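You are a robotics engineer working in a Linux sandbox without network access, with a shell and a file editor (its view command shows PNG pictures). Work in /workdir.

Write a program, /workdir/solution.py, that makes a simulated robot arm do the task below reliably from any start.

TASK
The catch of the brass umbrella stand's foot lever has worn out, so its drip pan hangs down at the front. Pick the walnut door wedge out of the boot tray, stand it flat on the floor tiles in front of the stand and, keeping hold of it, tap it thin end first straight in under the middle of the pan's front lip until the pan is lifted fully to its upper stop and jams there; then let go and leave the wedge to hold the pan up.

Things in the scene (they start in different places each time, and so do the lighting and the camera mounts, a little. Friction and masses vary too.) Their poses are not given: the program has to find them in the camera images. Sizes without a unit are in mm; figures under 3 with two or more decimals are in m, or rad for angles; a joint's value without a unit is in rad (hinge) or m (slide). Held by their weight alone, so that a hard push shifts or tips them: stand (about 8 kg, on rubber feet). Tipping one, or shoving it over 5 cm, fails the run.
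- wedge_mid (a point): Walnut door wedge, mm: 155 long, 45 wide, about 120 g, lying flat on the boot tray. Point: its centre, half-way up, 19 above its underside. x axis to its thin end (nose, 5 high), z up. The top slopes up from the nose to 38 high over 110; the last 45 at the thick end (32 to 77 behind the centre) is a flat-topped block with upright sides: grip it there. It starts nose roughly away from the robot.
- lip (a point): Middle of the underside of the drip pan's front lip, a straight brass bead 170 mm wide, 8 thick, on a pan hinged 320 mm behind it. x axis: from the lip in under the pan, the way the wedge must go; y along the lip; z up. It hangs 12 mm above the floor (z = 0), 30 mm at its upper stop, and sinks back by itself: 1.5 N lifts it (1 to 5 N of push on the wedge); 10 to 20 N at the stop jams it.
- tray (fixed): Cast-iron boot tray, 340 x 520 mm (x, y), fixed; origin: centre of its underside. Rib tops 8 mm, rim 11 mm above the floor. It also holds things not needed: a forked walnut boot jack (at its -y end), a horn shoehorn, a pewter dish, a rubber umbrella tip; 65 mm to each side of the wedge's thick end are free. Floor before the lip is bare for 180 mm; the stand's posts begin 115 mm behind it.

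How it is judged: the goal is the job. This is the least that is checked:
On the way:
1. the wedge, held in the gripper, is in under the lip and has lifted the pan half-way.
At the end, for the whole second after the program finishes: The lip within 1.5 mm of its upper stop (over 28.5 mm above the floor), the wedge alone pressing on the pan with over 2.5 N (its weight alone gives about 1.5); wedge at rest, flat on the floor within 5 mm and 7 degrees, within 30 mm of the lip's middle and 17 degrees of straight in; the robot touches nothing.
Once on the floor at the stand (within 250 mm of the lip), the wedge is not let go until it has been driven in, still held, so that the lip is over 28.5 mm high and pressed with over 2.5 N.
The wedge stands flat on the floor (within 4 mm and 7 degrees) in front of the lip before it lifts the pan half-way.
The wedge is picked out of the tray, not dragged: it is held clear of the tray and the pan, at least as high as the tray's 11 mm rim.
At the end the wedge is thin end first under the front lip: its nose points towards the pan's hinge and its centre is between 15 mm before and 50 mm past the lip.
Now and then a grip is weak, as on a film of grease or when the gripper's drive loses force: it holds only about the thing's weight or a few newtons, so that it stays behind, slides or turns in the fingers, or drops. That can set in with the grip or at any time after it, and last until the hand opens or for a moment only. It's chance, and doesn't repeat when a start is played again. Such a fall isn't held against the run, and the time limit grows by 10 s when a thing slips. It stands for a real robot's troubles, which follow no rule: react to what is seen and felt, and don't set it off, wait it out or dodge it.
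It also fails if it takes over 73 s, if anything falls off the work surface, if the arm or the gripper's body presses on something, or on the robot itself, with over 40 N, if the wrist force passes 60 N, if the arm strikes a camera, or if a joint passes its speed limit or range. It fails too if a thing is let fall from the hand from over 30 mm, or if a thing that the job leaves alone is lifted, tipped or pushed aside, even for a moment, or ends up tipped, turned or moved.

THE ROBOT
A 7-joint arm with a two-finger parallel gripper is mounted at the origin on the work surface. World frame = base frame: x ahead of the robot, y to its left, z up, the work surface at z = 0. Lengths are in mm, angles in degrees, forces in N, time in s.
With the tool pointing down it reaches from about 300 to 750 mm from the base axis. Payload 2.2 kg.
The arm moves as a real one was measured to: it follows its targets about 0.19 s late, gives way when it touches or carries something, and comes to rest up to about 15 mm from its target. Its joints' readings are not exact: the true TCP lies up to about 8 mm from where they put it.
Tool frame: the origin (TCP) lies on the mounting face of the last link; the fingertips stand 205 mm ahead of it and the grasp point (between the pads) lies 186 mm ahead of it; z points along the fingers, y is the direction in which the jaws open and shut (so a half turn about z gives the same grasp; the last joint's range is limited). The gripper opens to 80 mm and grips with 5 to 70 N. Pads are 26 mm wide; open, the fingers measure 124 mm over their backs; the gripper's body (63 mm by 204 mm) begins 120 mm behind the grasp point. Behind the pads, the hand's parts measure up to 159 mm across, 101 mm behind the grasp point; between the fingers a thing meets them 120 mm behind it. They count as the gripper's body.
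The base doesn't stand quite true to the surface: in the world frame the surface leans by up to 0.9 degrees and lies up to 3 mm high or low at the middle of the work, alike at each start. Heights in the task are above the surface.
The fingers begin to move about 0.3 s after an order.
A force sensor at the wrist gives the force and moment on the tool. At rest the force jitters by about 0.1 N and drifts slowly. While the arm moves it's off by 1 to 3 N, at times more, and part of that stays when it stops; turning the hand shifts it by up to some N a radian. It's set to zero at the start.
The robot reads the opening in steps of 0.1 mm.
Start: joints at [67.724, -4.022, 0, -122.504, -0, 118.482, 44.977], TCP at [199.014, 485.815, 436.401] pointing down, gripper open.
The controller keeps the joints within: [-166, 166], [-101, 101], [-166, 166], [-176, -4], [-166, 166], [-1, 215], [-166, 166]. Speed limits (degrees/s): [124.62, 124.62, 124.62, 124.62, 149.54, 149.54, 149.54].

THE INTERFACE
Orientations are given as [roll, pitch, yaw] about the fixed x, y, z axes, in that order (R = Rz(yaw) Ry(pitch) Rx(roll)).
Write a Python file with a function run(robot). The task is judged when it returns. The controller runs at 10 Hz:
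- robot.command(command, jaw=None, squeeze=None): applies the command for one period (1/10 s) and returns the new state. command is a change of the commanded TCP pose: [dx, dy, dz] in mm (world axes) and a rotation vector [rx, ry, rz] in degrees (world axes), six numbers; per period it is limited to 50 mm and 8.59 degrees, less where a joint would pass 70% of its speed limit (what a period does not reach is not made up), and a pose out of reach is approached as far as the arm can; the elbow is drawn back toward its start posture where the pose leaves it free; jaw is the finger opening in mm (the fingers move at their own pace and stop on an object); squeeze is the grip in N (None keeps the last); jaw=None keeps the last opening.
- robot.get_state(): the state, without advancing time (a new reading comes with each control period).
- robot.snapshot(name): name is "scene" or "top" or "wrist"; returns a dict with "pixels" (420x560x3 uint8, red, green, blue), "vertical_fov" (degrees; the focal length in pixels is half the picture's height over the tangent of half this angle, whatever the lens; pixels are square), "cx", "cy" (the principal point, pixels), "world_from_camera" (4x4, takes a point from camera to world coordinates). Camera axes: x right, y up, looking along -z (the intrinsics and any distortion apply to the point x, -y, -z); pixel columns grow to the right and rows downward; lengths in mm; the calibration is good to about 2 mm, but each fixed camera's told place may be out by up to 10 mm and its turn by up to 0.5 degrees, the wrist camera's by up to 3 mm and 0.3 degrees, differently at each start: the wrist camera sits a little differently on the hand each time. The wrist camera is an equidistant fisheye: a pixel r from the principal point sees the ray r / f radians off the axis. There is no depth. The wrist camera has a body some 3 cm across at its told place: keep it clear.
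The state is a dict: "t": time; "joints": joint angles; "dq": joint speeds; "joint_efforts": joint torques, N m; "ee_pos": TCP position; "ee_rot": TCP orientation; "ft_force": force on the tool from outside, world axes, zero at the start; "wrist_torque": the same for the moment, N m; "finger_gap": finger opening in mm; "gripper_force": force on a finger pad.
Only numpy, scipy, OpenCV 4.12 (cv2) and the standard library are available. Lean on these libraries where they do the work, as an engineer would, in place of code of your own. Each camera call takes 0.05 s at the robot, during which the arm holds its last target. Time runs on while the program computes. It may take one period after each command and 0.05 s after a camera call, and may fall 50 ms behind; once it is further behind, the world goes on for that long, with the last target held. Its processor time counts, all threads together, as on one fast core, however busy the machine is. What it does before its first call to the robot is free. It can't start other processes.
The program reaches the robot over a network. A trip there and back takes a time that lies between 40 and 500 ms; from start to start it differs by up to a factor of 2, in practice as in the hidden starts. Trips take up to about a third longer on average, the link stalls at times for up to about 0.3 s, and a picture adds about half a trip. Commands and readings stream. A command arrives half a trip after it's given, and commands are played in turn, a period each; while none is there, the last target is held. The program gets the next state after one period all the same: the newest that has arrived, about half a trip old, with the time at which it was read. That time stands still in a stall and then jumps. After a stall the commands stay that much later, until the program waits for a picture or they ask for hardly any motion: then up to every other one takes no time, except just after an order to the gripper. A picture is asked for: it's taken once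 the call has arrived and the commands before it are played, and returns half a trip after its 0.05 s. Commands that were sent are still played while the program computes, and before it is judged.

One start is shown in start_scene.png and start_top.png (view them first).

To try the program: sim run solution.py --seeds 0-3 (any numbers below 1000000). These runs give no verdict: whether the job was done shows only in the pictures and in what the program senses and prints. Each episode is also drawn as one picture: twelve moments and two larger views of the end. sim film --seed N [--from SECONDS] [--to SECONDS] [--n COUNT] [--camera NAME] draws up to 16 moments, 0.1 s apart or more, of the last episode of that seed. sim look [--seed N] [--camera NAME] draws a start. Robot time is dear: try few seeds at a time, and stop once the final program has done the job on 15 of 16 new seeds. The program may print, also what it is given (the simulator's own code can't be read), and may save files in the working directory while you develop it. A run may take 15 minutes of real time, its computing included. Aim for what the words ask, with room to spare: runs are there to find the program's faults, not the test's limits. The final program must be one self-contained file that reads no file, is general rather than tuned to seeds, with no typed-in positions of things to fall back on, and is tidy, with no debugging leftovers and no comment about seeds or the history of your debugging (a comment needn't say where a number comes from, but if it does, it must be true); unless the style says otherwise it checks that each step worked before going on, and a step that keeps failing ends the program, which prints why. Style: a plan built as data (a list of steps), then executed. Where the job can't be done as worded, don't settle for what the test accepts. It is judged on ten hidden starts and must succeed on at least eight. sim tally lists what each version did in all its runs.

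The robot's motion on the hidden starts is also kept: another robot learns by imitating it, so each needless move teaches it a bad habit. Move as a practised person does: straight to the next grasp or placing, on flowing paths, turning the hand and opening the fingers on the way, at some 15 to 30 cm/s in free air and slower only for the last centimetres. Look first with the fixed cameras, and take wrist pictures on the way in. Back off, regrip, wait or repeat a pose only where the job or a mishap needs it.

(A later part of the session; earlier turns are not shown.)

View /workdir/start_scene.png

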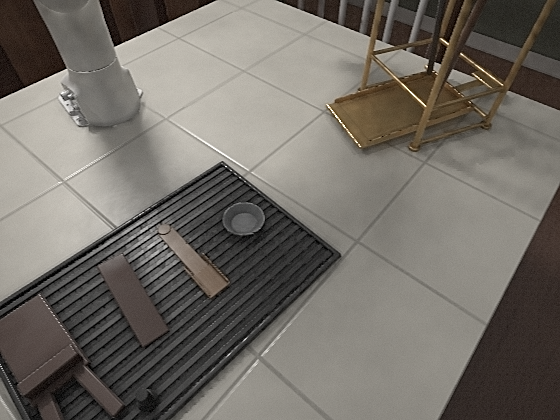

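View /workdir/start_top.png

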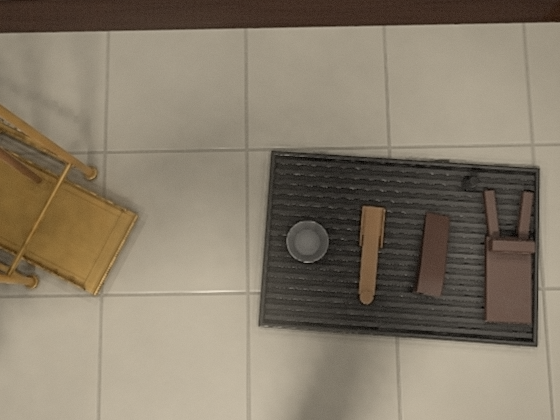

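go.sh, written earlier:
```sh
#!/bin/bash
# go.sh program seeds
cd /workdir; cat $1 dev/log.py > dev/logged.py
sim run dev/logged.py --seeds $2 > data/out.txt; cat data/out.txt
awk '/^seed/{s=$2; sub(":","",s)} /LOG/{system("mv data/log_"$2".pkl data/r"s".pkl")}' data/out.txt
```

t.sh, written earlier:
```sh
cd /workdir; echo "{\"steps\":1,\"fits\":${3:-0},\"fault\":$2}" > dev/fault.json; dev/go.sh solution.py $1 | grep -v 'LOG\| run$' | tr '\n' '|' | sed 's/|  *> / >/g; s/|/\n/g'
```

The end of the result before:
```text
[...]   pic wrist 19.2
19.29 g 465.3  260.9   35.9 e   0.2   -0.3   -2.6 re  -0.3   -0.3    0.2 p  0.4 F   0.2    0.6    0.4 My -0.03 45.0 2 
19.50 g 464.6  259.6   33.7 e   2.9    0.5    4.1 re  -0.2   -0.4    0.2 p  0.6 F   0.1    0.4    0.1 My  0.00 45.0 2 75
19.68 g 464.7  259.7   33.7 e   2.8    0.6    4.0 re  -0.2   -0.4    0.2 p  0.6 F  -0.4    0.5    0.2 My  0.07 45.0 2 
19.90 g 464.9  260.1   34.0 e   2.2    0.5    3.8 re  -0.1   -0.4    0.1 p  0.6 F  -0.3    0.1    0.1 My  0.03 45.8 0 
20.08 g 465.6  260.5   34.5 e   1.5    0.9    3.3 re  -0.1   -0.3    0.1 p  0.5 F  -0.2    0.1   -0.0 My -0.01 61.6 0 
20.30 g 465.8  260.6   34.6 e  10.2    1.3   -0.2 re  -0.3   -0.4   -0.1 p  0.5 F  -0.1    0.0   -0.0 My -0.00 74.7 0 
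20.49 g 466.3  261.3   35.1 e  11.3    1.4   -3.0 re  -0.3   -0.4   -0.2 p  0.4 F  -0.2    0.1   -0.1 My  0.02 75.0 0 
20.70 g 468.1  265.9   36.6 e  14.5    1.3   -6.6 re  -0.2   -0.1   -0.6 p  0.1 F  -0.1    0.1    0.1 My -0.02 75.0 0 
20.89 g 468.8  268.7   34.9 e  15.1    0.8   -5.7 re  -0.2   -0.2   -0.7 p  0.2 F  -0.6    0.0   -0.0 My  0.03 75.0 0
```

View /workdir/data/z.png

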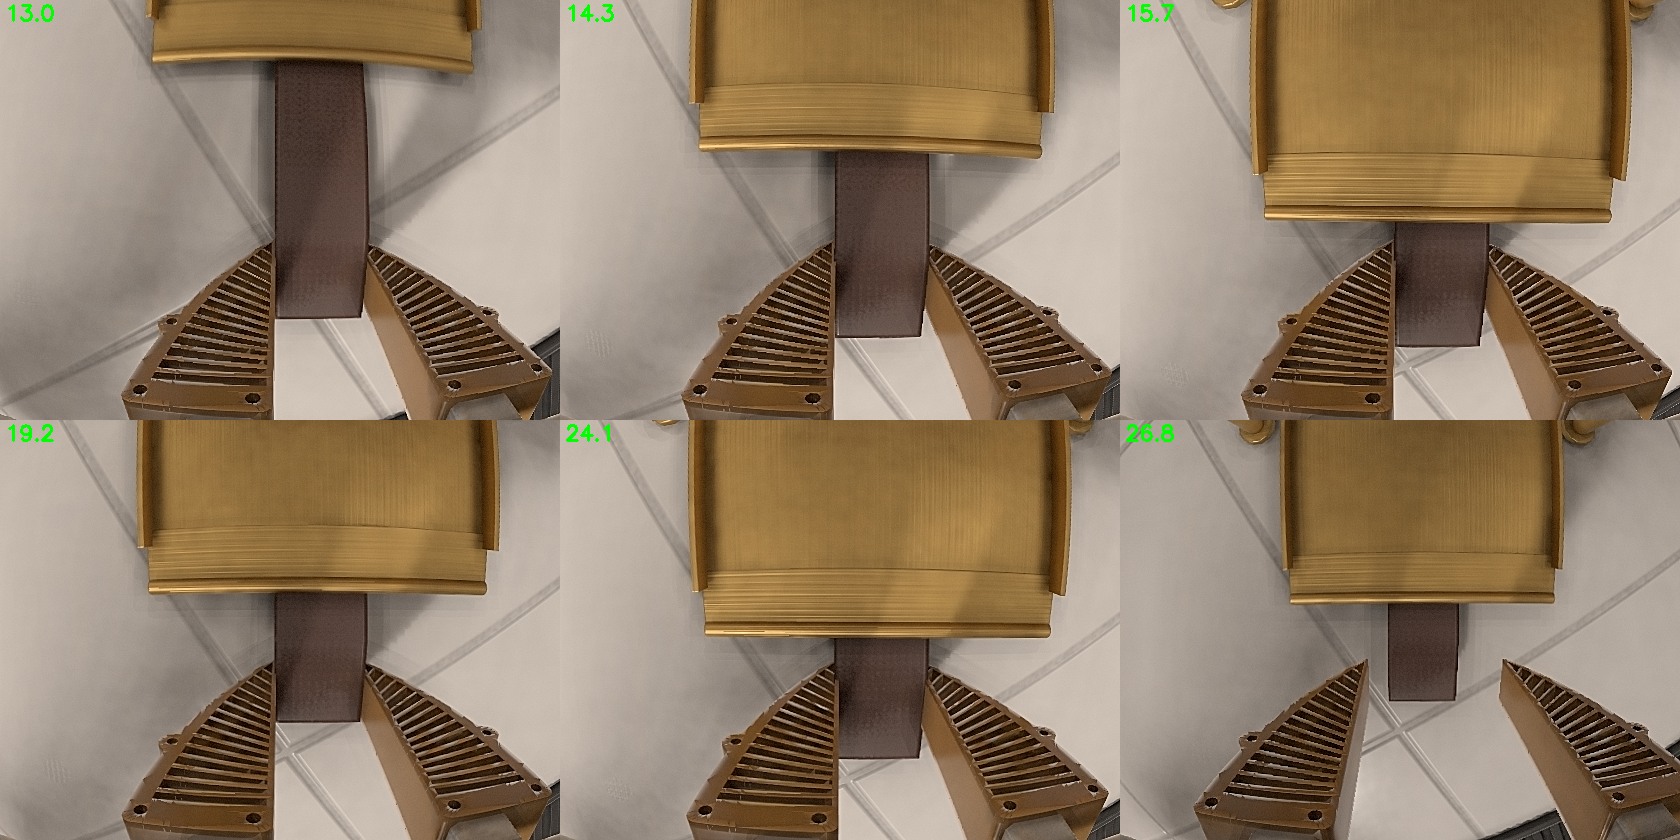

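```bash
cd /workdir; PYTHONPATH=dev python3 - <<'E'
from ed import *
between('    def settle(self','    def glide','''    def catch_up(self):
        """Hold the target until the lagging hand is about there."""
        self.wait_for(lambda: np.linalg.norm(self.target.pos - self.hand.pos) < 8, 0.7)

''')
s=open('solution.py').read()
import re
s=re.sub(r'arm\.settle\(\d*\)','arm.catch_up()',s); open('solution.py','w').write(s)
between('def straddle','def grip(job','''def straddle(job):
    """Bring the open fingers to either side of the thick end."""
    arm, goal = job.arm, job.wedge * GRIP
    free = arm.force

    def check_free():
        if np.linalg.norm(arm.force - free) > 8:
            raise Mishap("missed", "the fingers met something on their way to the wedge")

    def arrived():
        check_free()
        return np.all(abs((goal.inv() * arm.hand).pos) < (6, 8, 4.5))

    arm.glide(goal, [goal.raised(0.7 * (arm.target.pos[2] - goal.pos[2])).pos], speed=130, enter=50, watch=check_free)
    for _ in range(3):
        if arm.wait_for(arrived, 1.2):
            return
        arm.glide(Pose(0.8 * (goal.pos - arm.hand.pos)) * arm.target)
    raise Mishap("missed", "the hand does not come to the wedge")


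''')
sub('''    points can be seen. Returns the pose and the share of the outline that was found.''','''    points can be seen; without it the whole outline is expected in the picture. Returns the pose and
    the share of the outline that was found.''',
'''    return place(q), np.mean(found & (abs(miss(q)) < 2))''','''    return place(q), np.sum(found & (abs(miss(q)) < 2)) / (keep.sum() if visible else len(keep))''',
'''    if wedge.tilt > 30:
        raise Mishap(None, "the wedge has fallen over")
''','''    if wedge.tilt > 30:
        raise Mishap(None, "the wedge has fallen over")
    offset = job.arm.target.inv() * wedge * GRIP
    if np.linalg.norm(offset.pos[:2]) > 40 or abs(offset.yaw) > 20:
        raise Mishap("elsewhere", "the wedge lies off to one side")
''',
'''"slipped at the stop" if job.under_pan else "missed", "the''','''"slipped at the stop" if job.under_pan else "weak from the start", "the''',
'''    "slipped at the pick": [put_back, let_go, *AFRESH],
    "slipped on the way": [put_aside, let_go, *AFRESH],
    "short of the stop": [back_out, put_aside, let_go, *AFRESH],
''','''    "elsewhere": [*FETCH, *FINISH],
    "weak from the start": [let_go, grip, lift, carry, set_down, *FINISH],
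    "slipped at the pick": [put_back, let_go, *FETCH, *FINISH],
    "slipped on the way": [put_aside, let_go, *FETCH, *FINISH],
    "short of the stop": [back_out, put_aside, let_go, *FETCH, *FINISH],
''',
'''AFRESH = [rise, search, *FETCH, *FINISH]
''','','"missed": AFRESH','"missed": [rise, search, *FETCH, *FINISH]','"dropped": AFRESH','"dropped": [rise, search, *FETCH, *FINISH]',
'''    arm.catch_up()
    free = arm.force[2]
''','''    arm.catch_up()
    job.check_grip()
    free = arm.force[2]
''',
'''speed=80, leave=20, watch=bears)
    arm.catch_up()
''','''speed=80, leave=20, watch=bears)
    arm.catch_up()
    job.wedge = flat
''',
'0.35 * (STOP_DEPTH + GIVE * JAM_PUSH - aim), 0.8,','0.35 * (STOP_DEPTH + GIVE * JAM_PUSH - aim), 1.2,',
)
between('    def see_depth','# ------------------------------------------------------------------------------------------'[:60]+'--------------------------------- steps' if False else '\n\n# ---------------------------------------------------------------------------------------------'+' steps','''    def see_depth(self, view, expected):
        """Find the lip and the wedge's thick end, which may be further out than expected; returns the depth."""
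        travel = LIP_HIGH - LIP_LOW
        lip = best((fit_lip(view, self.lip.raised(h)) for h in (travel, travel / 3)), 0.6, enough=0.96)
        if lip is None:
            raise Mishap(None, "the lip is not to be seen")
        self.lip = Pose((*lip.pos[:2], self.lip.pos[2]), lip.rot)
        in_hand = (view.pose * self.mount).inv()
        closed = self.arm.gap < WIDTH + 5

        def fit_thick_end(wedge):
            def uncovered(points):
                at_pads = (abs((in_hand * wedge).apply(points)[:, 0] + 4) < 22) & (abs(points[:, 1]) > 19)
                return (points[:, 0] < -self.depth(wedge) - 9) & ~(at_pads & closed)

            for _ in range(2):   # the lip rests on the slope, which ties the wedge's height to its depth
                lip_height = np.clip(LIP_HIGH + SLOPE * (self.depth(wedge) - STOP_DEPTH), LIP_LOW, LIP_HIGH)
                wedge.pos[2] = lip.pos[2] - lip_height + HALF_HEIGHT
                wedge, score = fit(view, view.walnut, WEDGE, wedge, (15, 5, 0, 0, 0, 2), uncovered)
            return wedge, score

        wedge = best((fit_thick_end(expected * Pose((-out, 0, 0))) for out in (0, 15, 30, 45, 60)), 0.5, enough=0.85)
        if wedge is None:
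            raise Mishap(None, "the wedge is not to be seen at the lip")
        self.wedge = wedge
        return self.depth(wedge)
''')
between('def best(','def wedge_patches','''def best(fits, least, enough=np.inf):
    """The best-fitting pose, or None if none scores least; one that scores enough ends the search."""
    winner = None
    for pose, score in fits:
        if score >= least:
            winner, least = pose, score
        if score >= enough:
            break
    return winner


''')
between('''        fits = []
        for droop''','''        if self.wedge is None:''','''        guesses = [hand * Pose(rot=turn("y", droop)) * self.held for droop in (0, 15, 30, 50, -15)]
        self.wedge = best((fit(view, view.walnut, WEDGE, guess, (10, 3, 10, 0, 10, 2), beside_pads)
                           for guess in guesses), 0.5, enough=0.88)
''')
sub('''    standing = floor + job.held.pos[2]
''','','''        expected = Pose((*hand.apply(job.held.pos)[:2], standing), turn("z", hand.yaw))
        depth = job.see_depth(view, [expected * Pose((-slid, 0, 0)) for slid in (0, 15, 30, 45, 60)])
''','''        depth = job.see_depth(view, Pose(hand.apply(job.held.pos), turn("z", hand.yaw)))
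''','[job.wedge * Pose((-back, 0, 0)) for back in (0, 20, 40)]','job.wedge',
'home = depth > STOP_DEPTH - 2','home = depth > STOP_DEPTH - 3',
'''            raise Mishap("slipped at the stop" if home else "short of the stop", f"the fingers slide: {report}")''',
'''            raise Mishap("slipped at the stop" if home else "short of the stop", f"the grip gives way: {report}")''',
'or (home and arm.limp):','or (depth > STOP_DEPTH - 0.5 and arm.limp):')
E
bash dev/t.sh 12 '["lift",0,44.95,999]'; bash dev/t.sh 13 '["drive_in",6,46.5,4]'; bash dev/t.sh 15 '["carry",2,45.08,999]'; bash dev/t.sh 1 '["carry",8,45.15,999]'
```

```text
seed 12: stopped at 25.85 s: the program stopped with an error, or used up its computing time (25.85 s, 0.14 s of it while the program computed)
  peaks (forces smoothed over 0.04 s; joint_speed as a share of its limit): {'wrist_N': 19.26, 'joint_speed': 0.28}
  printed:
    Traceback (most recent call last):
      File "/workdir/dev/logged.py", line 607, in drive_in
        depth = job.see_depth(view, Pose(hand.apply(job.held.pos), turn("z", hand.yaw)))
      File "/workdir/dev/logged.py", line 437, in see_depth
        wedge = best((fit_thick_end(expected * Pose((-out, 0, 0))) for out in (0, 15, 30, 45, 60)), 0.5, enough=0.85)
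      File "/workdir/dev/logged.py", line 209, in best
        for pose, score in fits:
                           ^^^^
      File "/workdir/dev/logged.py", line 437, in <genexpr>
        wedge = best((fit_thick_end(expected * Pose((-out, 0, 0))) for out in (0, 15, 30, 45, 60)), 0.5, enough=0.85)
                      ~~~~~~~~~~~~~^^^^^^^^^^^^^^^^^^^^^^^^^^^^^^^
      File "/workdir/dev/logged.py", line 432, in fit_thick_end
        lip_height = np.clip(LIP_HIGH + SLOPE * (self.depth(wedge) - STOP_DEPTH), LIP_LOW, LIP_HIGH)
                                        ^^^^^
    NameError: name 'SLOPE' is not defined >survey 0.0 >reach 0.8 >sight_wedge 4.5 >straddle 5.1 >grip 6.3 >lift 7.4
      FAULT 7.4417
    lift failed: the wedge moved in the fingers >put_back 8.5 >let_go 11.4 >reach 12.4 >sight_wedge 13.4 >straddle 13.8 >grip 15.1 >lift 16.1 >carry 17.2 >set_down 19.8 >drive_in 21.6
seed 12 drawn, picture: /workdir/pics/film_35_12.png
seed 13: stopped at 15.33 s: the program stopped with an error, or used up its computing time (15.33 s, 0.07 s of it while the program computed)
  peaks (forces smoothed over 0.04 s; joint_speed as a share of its limit): {'wrist_N': 4.1, 'joint_speed': 0.32}
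  printed:
    Traceback (most recent call last):
      File "/workdir/dev/logged.py", line 607, in drive_in
        depth = job.see_depth(view, Pose(hand.apply(job.held.pos), turn("z", hand.yaw)))
      File "/workdir/dev/logged.py", line 437, in see_depth
        wedge = best((fit_thick_end(expected * Pose((-out, 0, 0))) for out in (0, 15, 30, 45, 60)), 0.5, enough=0.85)
      File "/workdir/dev/logged.py", line 209, in best
        for pose, score in fits:
                           ^^^^
      File "/workdir/dev/logged.py", line 437, in <genexpr>
        wedge = best((fit_thick_end(expected * Pose((-out, 0, 0))) for out in (0, 15, 30, 45, 60)), 0.5, enough=0.85)
                      ~~~~~~~~~~~~~^^^^^^^^^^^^^^^^^^^^^^^^^^^^^^^
      File "/workdir/dev/logged.py", line 432, in fit_thick_end
        lip_height = np.clip(LIP_HIGH + SLOPE * (self.depth(wedge) - STOP_DEPTH), LIP_LOW, LIP_HIGH)
                                        ^^^^^
    NameError: name 'SLOPE' is not defined >survey 0.0 >reach 0.8 >sight_wedge 4.8 >straddle 5.2 >grip 6.5 >lift 7.5 >carry 8.6 >set_down 11.6 >drive_in 13.4
      FAULT 13.9917
seed 13 drawn, picture: /workdir/pics/film_36_13.png
seed 15: ran (22.28 s, 0.07 s of it while the program computed)
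  peaks (forces smoothed over 0.04 s; joint_speed as a share of its limit): {'wrist_N': 2.62, 'joint_speed': 0.33}
  printed: >survey 0.0 >reach 0.6 >sight_wedge 4.4 >straddle 4.7 >grip 5.9 >lift 6.9 >carry 8.0
      FAULT 8.2667
    carry failed: the wedge moved in the fingers >put_aside 10.7 >let_go 14.1 >reach 14.9 >sight_wedge 15.9
    sight_wedge failed: the wedge is not below the hand >rise 16.2 >search 17.0
    giving up at search: the wedge is nowhere to be seen
seed 15 drawn, picture: /workdir/pics/film_37_15.png
seed 1: stopped at 26.47 s: the program stopped with an error, or used up its computing time (26.47 s, 0.07 s of it while the program computed)
  peaks (forces smoothed over 0.04 s; joint_speed as a share of its limit): {'wrist_N': 17.71, 'joint_speed': 0.33}
  printed:
    Traceback (most recent call last):
      File "/workdir/dev/logged.py", line 607, in drive_in
        depth = job.see_depth(view, Pose(hand.apply(job.held.pos), turn("z", hand.yaw)))
      File "/workdir/dev/logged.py", line 437, in see_depth
        wedge = best((fit_thick_end(expected * Pose((-out, 0, 0))) for out in (0, 15, 30, 45, 60)), 0.5, enough=0.85)
      File "/workdir/dev/logged.py", line 209, in best
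        for pose, score in fits:
                           ^^^^
      File "/workdir/dev/logged.py", line 437, in <genexpr>
        wedge = best((fit_thick_end(expected * Pose((-out, 0, 0))) for out in (0, 15, 30, 45, 60)), 0.5, enough=0.85)
                      ~~~~~~~~~~~~~^^^^^^^^^^^^^^^^^^^^^^^^^^^^^^^
      File "/workdir/dev/logged.py", line 432, in fit_thick_end
        lip_height = np.clip(LIP_HIGH + SLOPE * (self.depth(wedge) - STOP_DEPTH), LIP_LOW, LIP_HIGH)
                                        ^^^^^
    NameError: name 'SLOPE' is not defined >survey 0.0 >reach 0.5 >sight_wedge 4.7 >straddle 5.0 >grip 6.1 >lift 7.0 >carry 7.9
      FAULT 8.65
    carry failed: the grip has lost its force >put_aside 10.7 >let_go 14.1 >reach 14.9 >sight_wedge 15.9 >straddle 16.2 >grip 17.4 >lift 18.2 >carry 19.1 >set_down 21.1 >drive_in 22.6
seed 1 drawn, picture: /workdir/pics/film_38_1.png
```

```bash
cd /workdir; sed -i 's/^HALF_LENGTH, WIDTH, HALF_HEIGHT = 77.5, 45, 19/HALF_LENGTH, WIDTH, HALF_HEIGHT, SLOPE = 77.5, 45, 19, 0.3/' solution.py; grep -n SLOPE solution.py
python3 dev/replay.py 12 22 30 2>&1 | grep -- '->\|jam\|fail'; python3 dev/replay.py 1 23 30 2>&1 | grep -- '->\|jam\|fail'; python3 dev/replay.py 15 7 30 2>&1 | tail -30; python3 dev/show.py 15 8.5 16 5 | cut -c1-140;  python3 -c "
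import cv2
a=cv2.imread('data/z.png');cv2.imwrite('data/z.png',a[420:2100])"
```

View /workdir/data/z.png

```text
75:HALF_LENGTH, WIDTH, HALF_HEIGHT, SLOPE = 77.5, 45, 19, 0.3
432:                lip_height = np.clip(LIP_HIGH + SLOPE * (self.depth(wedge) - STOP_DEPTH), LIP_LOW, LIP_HIGH)
lift failed: the wedge moved in the fingers
25.6833 L [510.5 332.8  33.4] [ 0.   0.  62.4] -> [509.9 334.3  32.9] [ 0.   0.  61.9] 1.0
25.6833 W [514.1 341.4  21.9] [ 0.  0. 63.] -> [512.9 340.1  21.9] [ 0.  0. 62.] 0.98
25.6833 W [512.9 340.1  21.9] [ 0.  0. 62.] -> [512.8 340.1  21.9] [ 0.   0.  62.2] 0.96
jammed: depth 6.5 mm, push 16.1 N
carry failed: the grip has lost its force
26.4167 L [493.8 316.3  30.1] [ 0.  0. 75.] -> [493.4 317.3  31.5] [ 0.   0.  74.8] 0.99
26.4167 W [495.6 326.4  20.5] [ 0.   0.  75.4] -> [494.3 324.   20.5] [ 0.   0.  76.1] 0.94
26.4167 W [494.3 324.   20.5] [ 0.   0.  76.1] -> [494.3 323.9  20.5] [ 0.   0.  76.3] 0.98
jammed: depth 6.6 mm, push 15.4 N
8.0417 W [ 550.1 -182.1   66.6] [-0.2 -0.8  9.2] -> [ 550.7 -180.3   67. ] [-0.2 -0.2  7.8] 0.99
10.725 L [551.4 324.   15.7] [ 0.   0.  58.2] -> [552.1 327.6  14.1] [ 0.  0. 59.] 1.0
10.725 W [499.2 239.  103.5] [-0.3 -4.1 56. ] -> [499.2 239.  103.5] [-0.3 -4.1 56. ] 0.0
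10.725 W [497.5 236.4  89.3] [-0.6 10.9 55.9] -> [497.5 236.4  89.3] [-0.6 10.9 55.9] 0.0
10.725 W [493.9 230.8  76.3] [-0.9 25.9 55.8] -> [493.9 230.8  76.3] [-0.9 25.9 55.8] 0.0
10.725 W [486.4 219.4  62.6] [-1.5 45.9 55.5] -> [486.4 219.4  62.6] [-1.5 45.9 55.5] 0.0
10.725 W [498.8 238.4 118. ] [ -0.1 -19.1  55.9] -> [498.8 238.4 118. ] [ -0.1 -19.1  55.9] 0.0
carry failed: the wedge moved in the fingers
13.1917 W [275.7 375.8  58.5] [ 0.1  0.3 58.4] -> [275.7 375.8  58.5] [ 0.1  0.3 58.4] 0.0
13.1917 W [273.5 372.2  44.5] [-0.2 15.3 58.5] -> [273.5 372.2  44.5] [-0.2 15.3 58.5] 0.0
13.1917 W [269.5 365.7  32.1] [-0.5 30.3 58.5] -> [269.5 365.7  32.1] [-0.5 30.3 58.5] 0.0
13.1917 W [262.  353.1  19.5] [-0.9 50.3 58.3] -> [262.  353.1  19.5] [-0.9 50.3 58.3] 0.0
13.1917 W [276.  376.1  73. ] [  0.4 -14.7  58.3] -> [276.  376.1  73. ] [  0.4 -14.7  58.3] 0.0
16.2 W [275.4 375.4  21.1] [ 0.   0.  59.4] -> [275.4 375.4  21.1] [ 0.   0.  59.4] 0.0
sight_wedge failed: the wedge is not below the hand
giving up at search: the wedge is nowhere to be seen
 8.68 g 500.5 -161.9  111.9 e   7.9  109.3   11.6 re   0.3   -1.1   13.6 p -0.6 F  -0.2   -0.4   -1.6 My  0.11 42.9 60 
 9.18 g 493.2  -56.1  119.6 e  42.7  126.9    0.5 re  -0.3   -2.7   17.9 p -0.9 F   0.0   -0.7    0.6 My  0.11 45.1 0 
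 9.77 g 483.8   73.0  118.2 e  63.4   84.0   -6.8 re  -0.0   -2.6   13.6 p -2.1 F  -1.0   -1.5   -0.6 My  0.16 45.1 0 
10.25 g 470.3  171.3  114.4 e  25.7   13.3  -10.7 re   0.3   -1.3    4.2 p -3.6 F  -0.2    0.7    0.9 My  0.08 45.1 0 
  pic wrist 10.725
11.22 g 469.6  198.1  104.5 e   1.4   48.7   -1.3 re   0.1   -0.1    0.2 p -4.0 F   0.1    0.2    0.5 My  0.15 45.1 0 
11.72 g 425.7  232.1   96.4 e  -6.6   79.5    2.6 re  -0.7    0.1   -0.8 p -2.6 F  -0.6   -0.3    0.2 My  0.09 45.1 0 
12.22 g 349.4  274.1   93.7 e  -5.0   77.2   -8.0 re  -0.5    0.0   -0.9 p -1.0 F  -0.6   -0.3    0.8 My  0.04 45.1 0 
12.72 g 275.7  314.3   80.4 e  -0.9   31.2  -20.7 re  -0.2   -0.4   -0.9 p  0.4 F   0.8    0.2    0.1 My -0.00 45.1 0 
  pic wrist 13.1917
13.58 g 248.6  327.1   56.8 e   0.7    1.6  -20.9 re  -0.5   -0.7   -0.0 p  0.7 F  -0.2    0.1    0.2 My -0.03 45.1 0 
14.09 g 248.4  326.1   33.6 e   1.1    1.9   -5.9 re  -0.5   -0.7   -0.2 p  0.7 F  -0.0    0.2   -0.2 My -0.02 45.1 0 
14.59 g 248.9  324.9   29.2 e   0.8    1.0    4.4 re   0.0   -0.1    0.1 p  0.8 F  -0.0    0.1    0.1 My -0.03 45.1 0 
15.09 g 250.1  324.5   29.3 e   1.4    2.6   15.2 re   0.0   -0.2    0.2 p  0.8 F  -0.0   -0.1    0.2 My -0.02 72.9 0 
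15.58 g 254.3  328.8   49.3 e  -0.9    5.3   43.7 re   0.2   -0.4   -0.1 p  0.5 F  -0.2   -0.3   -0.1 My -0.00 75.0 0
```

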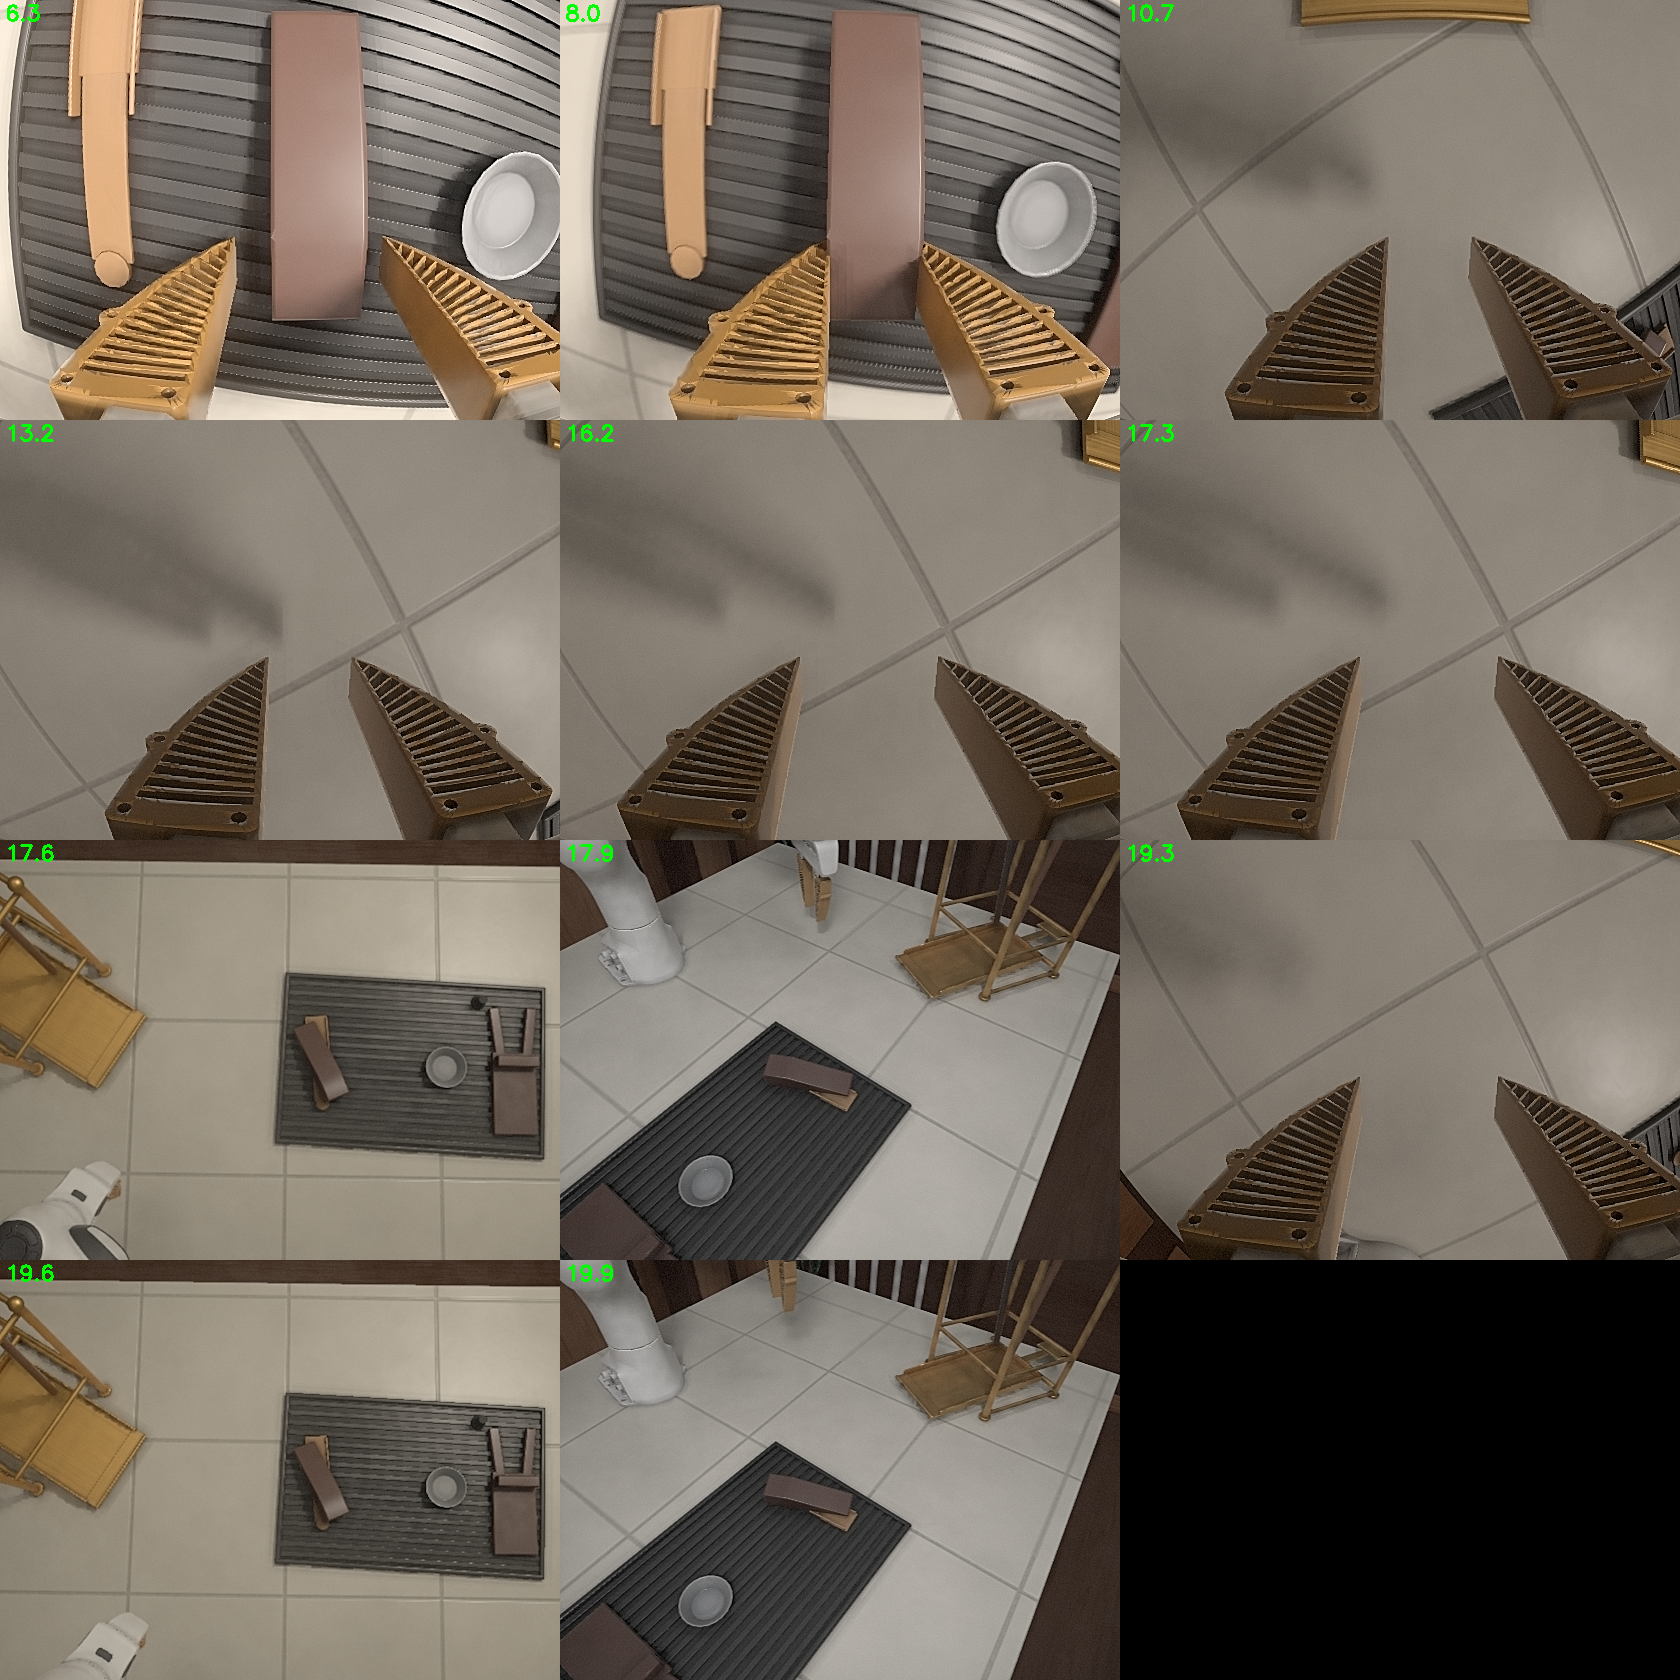

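```bash
cd /workdir; PYTHONPATH=dev python3 - <<'E'
from ed import *
sub('''            self.wedge = expected
            return False
''','''            self.wedge = expected
            if self.arm.limp:
                raise Mishap("dropped", "the wedge is neither seen nor felt between the fingers")
            return False
''','for way in ways_up for patch in patches], 0.65)','for way in ways_up for patch in patches], 0.72)')
between('def search(job','def lay_down','''def search(job):
    """Find the wedge again; if the arm hides it, draw the hand back and look once more."""
    arm, yaw = job.arm, job.arm.hand.yaw
    job.tumbled = True
    likely = mean_pose([job.wedge, arm.hand])
    for retreat in (None, Pose((-80, 0, 90))):
        if retreat:
            arm.glide(Pose(arm.target.pos, turn("z", yaw)) * retreat)
        wedge = find_fallen_wedge(job.look("wrist"), likely)
        if wedge is None:
            wedge = next(filter(None, find_wedge([job.look("top"), job.look("scene")], likely.yaw)), None)
        if wedge:
            job.wedge = Pose(wedge.pos, turn("z", wedge.yaw))
            return
    raise Mishap(None, "the wedge is nowhere to be seen")


''')
E
cat > dev/lint.py <<'E'
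import ast,builtins,sys; sys.path.insert(0,'/workdir')
import solution,symtable
def walk(t):
    for s in t.get_symbols():
        if s.is_global() and s.is_referenced() and not hasattr(solution,s.get_name()) and not hasattr(builtins,s.get_name()): print('undefined',s.get_name())
    for c in t.get_children(): walk(c)
src=open('/workdir/solution.py').read(); walk(symtable.symtable(src,'s','exec'))
import re
for n in dir(solution):
    if not n.startswith('__') and len(re.findall(r'\b'+n+r'\b',src))<2: print('unused',n)
print('long',[i+1 for i,l in enumerate(src.split('\n')) if len(l)>120])
E
python3 dev/lint.py; bash dev/t.sh 15 '["carry",2,45.08,999]'; bash dev/t.sh 13 '["drive_in",6,46.5,4]'
```

```text
undefined a
unused run
long []
seed 15: ran (45.79 s, 0.38 s of it while the program computed)
  peaks (forces smoothed over 0.04 s; joint_speed as a share of its limit): {'wrist_N': 19.07, 'joint_speed': 0.27}
  printed: >survey 0.0 >reach 0.6 >sight_wedge 4.4 >straddle 4.7 >grip 5.9 >lift 6.9 >carry 8.0
      FAULT 8.2667
    carry failed: the wedge is neither seen nor felt between the fingers >rise 10.7 >search 11.3 >reach 12.3 >sight_wedge 14.2 >straddle 14.7 >grip 15.7 >lift 16.6 >carry 17.5 >set_down 19.6 >drive_in 20.9
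    drive_in failed: the wedge sticks too early: depth -5.0 mm, push 15.9 N >back_out 23.8 >put_aside 26.3 >let_go 29.1 >reach 30.0 >sight_wedge 30.9 >straddle 31.2 >grip 32.3 >lift 33.2 >carry 34.1 >set_down 36.2 >drive_in 38.0
    jammed: depth 6.2 mm, push 16.7 N >let_go 41.8 >withdraw 43.1
    done: the wedge's centre is 6.2 mm past the lip, 0.1 mm off its middle and 1.2 degrees off straight
seed 15 drawn, picture: /workdir/pics/film_39_15.png
seed 13: ran (39.33 s, 0.11 s of it while the program computed)
  peaks (forces smoothed over 0.04 s; joint_speed as a share of its limit): {'wrist_N': 18.75, 'joint_speed': 0.32}
  printed: >survey 0.0 >reach 0.7 >sight_wedge 4.7 >straddle 5.2 >grip 6.4 >lift 7.5 >carry 8.6 >set_down 11.6 >drive_in 13.4
      FAULT 14.0
    drive_in failed: the grip gives way: depth -62.0 mm, push 0.3 N >back_out 15.4 >put_aside 17.3 >let_go 20.9 >reach 21.8 >sight_wedge 22.8 >straddle 23.5 >grip 24.9 >lift 25.8 >carry 26.8 >set_down 29.0 >drive_in 31.0
    jammed: depth 6.2 mm, push 16.4 N >let_go 35.1 >withdraw 36.5
    done: the wedge's centre is 5.8 mm past the lip, -0.9 mm off its middle and 2.8 degrees off straight
seed 13 drawn, picture: /workdir/pics/film_40_13.png
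```

```bash
cd /workdir; python3 dev/replay.py 15 14 24 2>&1 | cut -c1-150 | tail -30; python3 dev/show.py 15 19.8 24 4 | cut -c1-140;  python3 -c "
import cv2
a=cv2.imread('data/z.png');cv2.imwrite('data/z.png',a[1260:2100])"
```

View /workdir/data/z.png

```text
carry failed: the wedge is neither seen nor felt between the fingers
14.5583 W [536.9 -60.8  27. ] [ 0.   0.  26.9] -> [538.  -64.6  40.2] [ 0.   0.  25.3] 0.9
14.5583 W [532.1 -67.8  27. ] [ 0.   0.  26.5] -> [538.1 -64.5  40.3] [ 0.   0.  25.2] 0.91
14.5583 W [536.9 -60.8  27. ] [ 0.   0.  26.9] -> [537.9 -64.4  41.1] [-1.6 -1.  25.6] 0.91
14.5583 W [532.1 -67.8  27. ] [ 0.   0.  26.5] -> [537.8 -64.4  41. ] [-1.5 -0.9 25.6] 0.92
14.5583 W [536.9 -60.8  27. ] [   0.     0.  -153.1] -> [537.9 -64.1  42.1] [   2.2  -25.9 -155.3] 0.91
14.5583 W [532.1 -67.8  27. ] [   0.     0.  -153.5] -> [538.1 -64.1  41.9] [   2.1  -26.4 -155.3] 0.9
14.5583 W [536.9 -60.8  27. ] [90.   0.  26.9] -> [541.2 -60.8  44.8] [93.  10.9 25.2] 0.56
14.5583 W [532.1 -67.8  27. ] [90.   0.  26.5] -> [537.  -64.2  34.3] [95.4  3.8 25.8] 0.59
14.5583 W [536.9 -60.8  27. ] [  90.     0.  -153.1] -> [535.7 -63.4  37.4] [  81.4  -24.2 -157.2] 0.65
14.5583 W [532.1 -67.8  27. ] [  90.     0.  -153.5] -> [532.7 -65.6  37.7] [  82.7  -15.9 -155.2] 0.61
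14.5583 W [536.9 -60.8  27. ] [-90.    0.   26.9] -> [532.4 -64.8  32.3] [-73.4  -6.8  29.9] 0.53
14.5583 W [532.1 -67.8  27. ] [-90.    0.   26.5] -> [538.3 -62.1  38.3] [-81.5   4.6  27.3] 0.58
14.5583 W [536.9 -60.8  27. ] [ -90.    -0.  -153.1] -> [531.1 -64.5  39.1] [ -89.8    4.  -154.3] 0.62
14.5583 W [532.1 -67.8  27. ] [ -90.     0.  -153.5] -> [526.7 -65.5  62.3] [ -89.3  -14.9 -154.8] 0.6
16.0917 W [537.8 -64.4  41. ] [-1.5 -0.9 25.6] -> [538.5 -62.   39.2] [-1.5 -0.9 25.7] 0.81
17.5083 W [543.8 -61.5  68.9] [-1.7 -1.5 25.8] -> [543.  -61.3  69.9] [-1.8 -2.6 26.6] 0.94
19.6167 L [552.3 327.5  13.8] [ 0.   0.  58.9] -> [552.4 328.2  13.4] [ 0.   0.  58.8] 0.94
19.6167 W [498.6 237.2  95.2] [-0.9 -5.1 58.4] -> [498.6 236.7  93.8] [-0.9 -4.3 58.2] 0.92
23.8417 L [552.4 328.2  31.4] [ 0.   0.  58.8] -> [552.2 328.2  33.2] [ 0.   0.  58.3] 1.0
23.8417 W [550.8 324.3  24.9] [ 0.   0.  59.5] -> [549.  324.2  24.9] [ 0.   0.  60.3] 0.94
23.8417 W [549.  324.2  25.2] [ 0.   0.  60.3] -> [549.1 324.3  25.2] [ 0.  0. 60.] 0.93
drive_in failed: the wedge sticks too early: depth -5.0 mm, push 15.9 N
jammed: depth 6.2 mm, push 16.7 N
done: the wedge's centre is 6.2 mm past the lip, 0.1 mm off its middle and 1.2 degrees off straight
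20.21 g 469.6  198.4   85.1 e   8.1   -3.7  -35.3 re  -0.5    2.1   -0.2 p -2.9 F  -0.3   -0.0   -0.8 My  0.17 44.2 58 
20.61 g 468.9  200.3   48.0 e   7.0   -5.2   -9.2 re  -1.1    0.4   -0.4 p -0.4 F   0.1   -0.3   -1.0 My  0.06 44.2 58 
20.99 g 471.8  201.6   40.8 e   6.5   -3.4   -8.1 re  -1.0   -0.2   -0.3 p  0.2 F  -0.1    0.4    1.2 My  0.10 44.1 58 
21.40 g 473.8  203.3   40.4 e  26.0   -2.7   -7.7 re  -0.7   -0.2   -0.3 p  0.2 F  -1.4    0.1    3.0 My  0.44 44.1 58 
21.80 g 486.5  221.5   39.8 e  27.9   -1.3   -7.1 re  -0.3    0.4   -0.4 p -0.5 F  -2.5    0.4    3.9 My  0.99 44.0 58 
22.20 g 500.2  241.7   39.6 e  27.5   -0.1   -6.9 re   0.0    1.0   -0.4 p -1.0 F  -2.3   -0.2    3.4 My  0.90 43.9 58 
22.59 g 512.0  261.5   39.6 e  28.4   -0.2   -6.9 re  -0.0    0.9   -0.4 p -0.9 F  -2.2   -0.8    3.2 My  0.87 43.9 58 
23.01 g 520.5  274.8   39.6 e  36.6    0.0   -6.9 re  -0.3   -0.4   -0.5 p  0.1 F  -8.5    0.9    5.7 My  2.63 43.8 58 
23.41 g 525.0  279.1   39.8 e  40.0    1.5   -7.0 re  -0.5   -3.1   -0.7 p  1.5 F -14.4    1.4    7.1 My  4.35 43.3 58 
  pic wrist 23.8417
```

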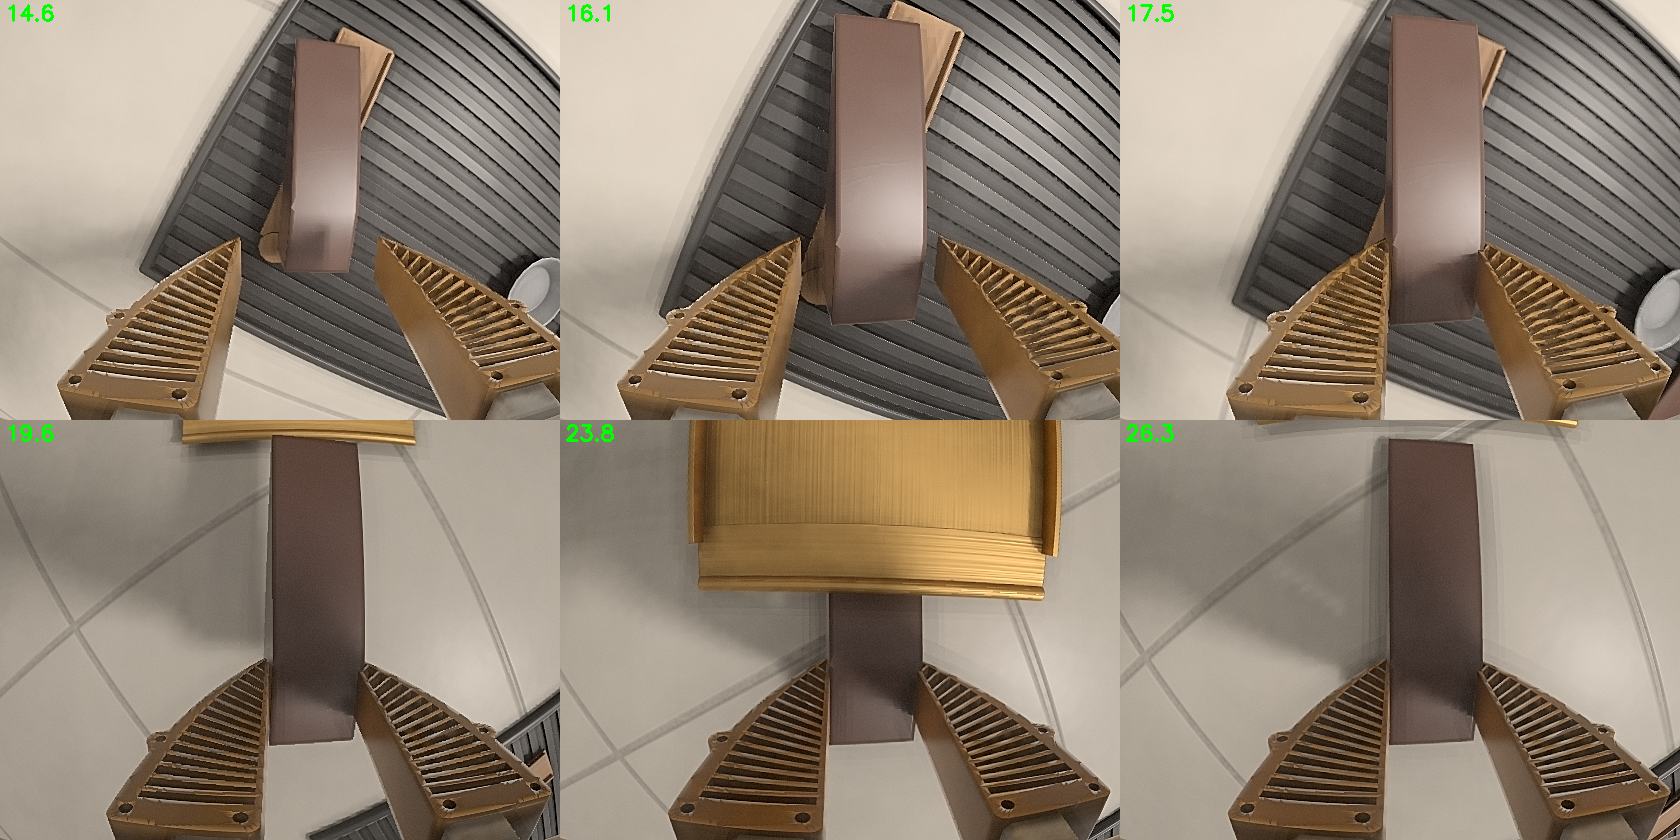

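```bash
cd /workdir; PYTHONPATH=dev python3 - <<'E'
from ed import *
between('def find_fallen_wedge','def fit_lip','''def find_fallen_wedge(view, guess):
    """The wedge in a wrist picture: lying flat either way round, or else propped up or on its side."""
    patches = [Pose(guess.pos, turn("z", guess.yaw)), *wedge_patches(view, guess.yaw)][:4]

    def fits(ways, spread):
        return (fit(view, view.walnut, WEDGE, patch * Pose(rot=turn("xz", way)), spread)
                for way in ways for patch in patches)

    return (best(fits([(0, 0), (0, 180)], (20, 20, 8, 0, 0, 10)), 0.93, enough=0.96)
            or best(fits([(0, 0), (90, 0), (-90, 0)], (20, 10, 10, 4, 6, 6)), 0.72, enough=0.9))


''')
sub('''    job.check_hold(view, "slipped on the way")


def set_down''','''    job.check_hold(view, "slipped on the way")
    if job.tumbled and arm.gap > FIRM_GAP + 0.7:
        raise Mishap("slipped on the way", "the wedge is gripped askew, by its edges")


def set_down''','FIRM, LIGHT = 60, 6\n','FIRM, LIGHT = 60, 6\nFIRM_GAP = 43                                        # the opening read when the wedge is held firmly and squarely\n')
E
python3 dev/lint.py
cp solution.py dev/pull.py; cat >> dev/pull.py <<'E'
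def linger(job):
    job.arm.wait_for(lambda:False,3); print('depth 3 s later',job.see_depth(job.look('wrist'),job.wedge))
def pull(job):
    a=job.arm; a.relax(); a.wait_for(lambda:False,0.8); p0=a.hand.pos; x=job.lip.axis(0); out=[]
    for i in range(70):
        a.send(Pose(-0.7*x)*a.target)
        if i%3==0: out.append(f"{(p0-a.hand.pos)@x:.1f}:{-job.thrust:.1f}")
    print('mm out:pull N',' '.join(out))
PLAN+= [linger,straddle,grip,pull]
E
echo '{}' > dev/fault.json; dev/go.sh dev/pull.py 20-21
```

```text
undefined a
unused run
long []
seed 20: ran (36.16 s, 0.08 s of it while the program computed)
  peaks (forces smoothed over 0.04 s; joint_speed as a share of its limit): {'wrist_N': 18.37, 'joint_speed': 0.35}
  printed:
    jammed: depth 6.4 mm, push 15.8 N
    done: the wedge's centre is 6.7 mm past the lip, -1.3 mm off its middle and -0.3 degrees off straight
    depth 3 s later 6.723059897246571
    mm out:pull N -0.0:-2.0 0.0:-2.0 0.0:-1.7 0.1:-1.0 0.1:-0.2 0.2:1.0 0.3:2.0 2.0:0.7 6.7:0.9 7.3:1.0 10.9:1.0 13.0:0.8 14.9:0.8 17.0:0.8 19.0:0.9 21.3:1.0 23.4:0.9 25.3:1.1 27.6:0.9 29.5:1.0 31.8:0.8 33.5:0.8 35.4:0.8 38.1:1.1
    LOG 418442
seed 21: ran (34.3 s, 0.06 s of it while the program computed)
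  peaks (forces smoothed over 0.04 s; joint_speed as a share of its limit): {'wrist_N': 18.89, 'joint_speed': 0.28}
  printed:
    jammed: depth 7.6 mm, push 16.3 N
    done: the wedge's centre is 6.8 mm past the lip, 1.7 mm off its middle and 1.0 degrees off straight
    depth 3 s later 6.971831164816194
    mm out:pull N -0.0:-3.7 0.0:-3.4 0.1:-2.9 0.1:-1.7 0.2:-0.1 0.3:0.9 0.9:1.0 5.9:0.4 8.0:0.7 9.9:0.5 12.0:0.5 13.9:0.4 16.2:0.6 18.1:0.6 20.3:0.6 22.3:0.5 24.6:0.7 26.7:0.5 28.6:0.6 30.7:0.5 32.9:0.4 34.8:0.7 37.1:0.6 38.9:0.6
    LOG 417636
seed 20 drawn, picture: /workdir/pics/film_42_20.png
seed 21 drawn, picture: /workdir/pics/film_42_21.png
2 run
```

```bash
cd /workdir; python3 - <<'E'
import pickle,numpy as np
from scipy.spatial.transform import Rotation as Rot
for s in (20,21):
    ev=[e for e in pickle.load(open(f'data/r{s}.pkl','rb')) if e[0]=='c']
    rows=[]
    for e in ev:
        st=e[4]; r=Rot.from_euler('xyz',st['ee_rot'],degrees=True); Y=Rot.from_euler('z',-ev[-1][4]['ee_rot'][2],degrees=True)
        g=Y.apply(st['ee_pos']+r.apply([0,0,186])); F=Y.apply(st['ft_force']); rows.append([st['t'],g[0],g[2],F[0],F[2],Y.apply(st['wrist_torque'])[1],st['gripper_force']])
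    a=np.array(rows); j=a[:,3].argmin(); d=a[:,1]-a[j,1]; pre=(np.arange(len(a))<j)&(np.arange(len(a))>j-50)
    print(s,'free slide',a[pre&(d>-90)&(d<-70),3:6].mean(0).round(2),'lifting',a[pre&(d>-50)&(d<-10),3:6].mean(0).round(2),'jam',a[j,3:6].round(2))
    print('  x',(a[-64:-44,1]-a[-70,1]).round(1));print('  Fx',a[-64:-44,3].round(1)); print('  Fz',a[-64:-44,4].round(1));print('  My',a[-64:-44,5].round(2)); print('  slide out',a[-35:,3:6].mean(0).round(2))
E
```

```text
20 free slide [-1.19  3.82  0.46] lifting [-2.02  4.14  0.9 ] jam [-15.77   8.98   4.45]
  x [-0.  -0.  -0.1 -0.1 -0.1 -0.1 -0.1 -0.2 -0.2 -0.2 -0.2 -0.2 -0.3 -0.3
 -0.3 -2.  -3.7 -5.9 -6.7 -7.1]
  Fx [-1.7 -1.3 -1.3 -1.  -0.7 -0.6 -0.2  0.2  0.5  1.   1.4  1.5  2.   2.
  2.3  0.7  0.6  0.7  0.9  0.8]
  Fz [3.1 3.2 3.4 3.5 3.7 3.8 3.5 3.2 3.2 3.  2.7 2.6 2.2 2.2 2.1 1.7 2.5 2.1
 1.9 1.8]
  My [ 0.51  0.45  0.38  0.31  0.25  0.19  0.07 -0.   -0.13 -0.23 -0.34 -0.42
 -0.58 -0.58 -0.6  -0.23 -0.21 -0.3  -0.33 -0.34]
  slide out [ 0.83  1.61 -0.41]
21 free slide [-0.83  2.9   0.45] lifting [-1.81  3.27  0.83] jam [-16.22   9.19   4.7 ]
  x [-0.1 -0.1 -0.1 -0.1 -0.1 -0.2 -0.2 -0.2 -0.3 -0.3 -0.3 -0.3 -0.9 -2.9
 -4.8 -5.9 -6.6 -7.4 -8.1 -8.6]
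  Fx [-2.7 -2.2 -1.8 -1.5 -1.  -0.6 -0.   0.4  0.6  1.   1.6  1.8  1.1  0.5
  0.4  0.5  0.7  0.8  0.8  0.8]
  Fz [4.  3.8 3.7 3.4 3.2 2.8 2.6 2.4 2.1 2.  1.6 1.3 1.9 2.3 1.6 1.7 1.6 1.5
 1.5 1.5]
  My [ 0.78  0.63  0.52  0.41  0.27  0.13 -0.01 -0.15 -0.26 -0.4  -0.52 -0.63
 -0.35 -0.24 -0.29 -0.33 -0.36 -0.38 -0.39 -0.41]
  slide out [ 0.68  1.66 -0.42]
```

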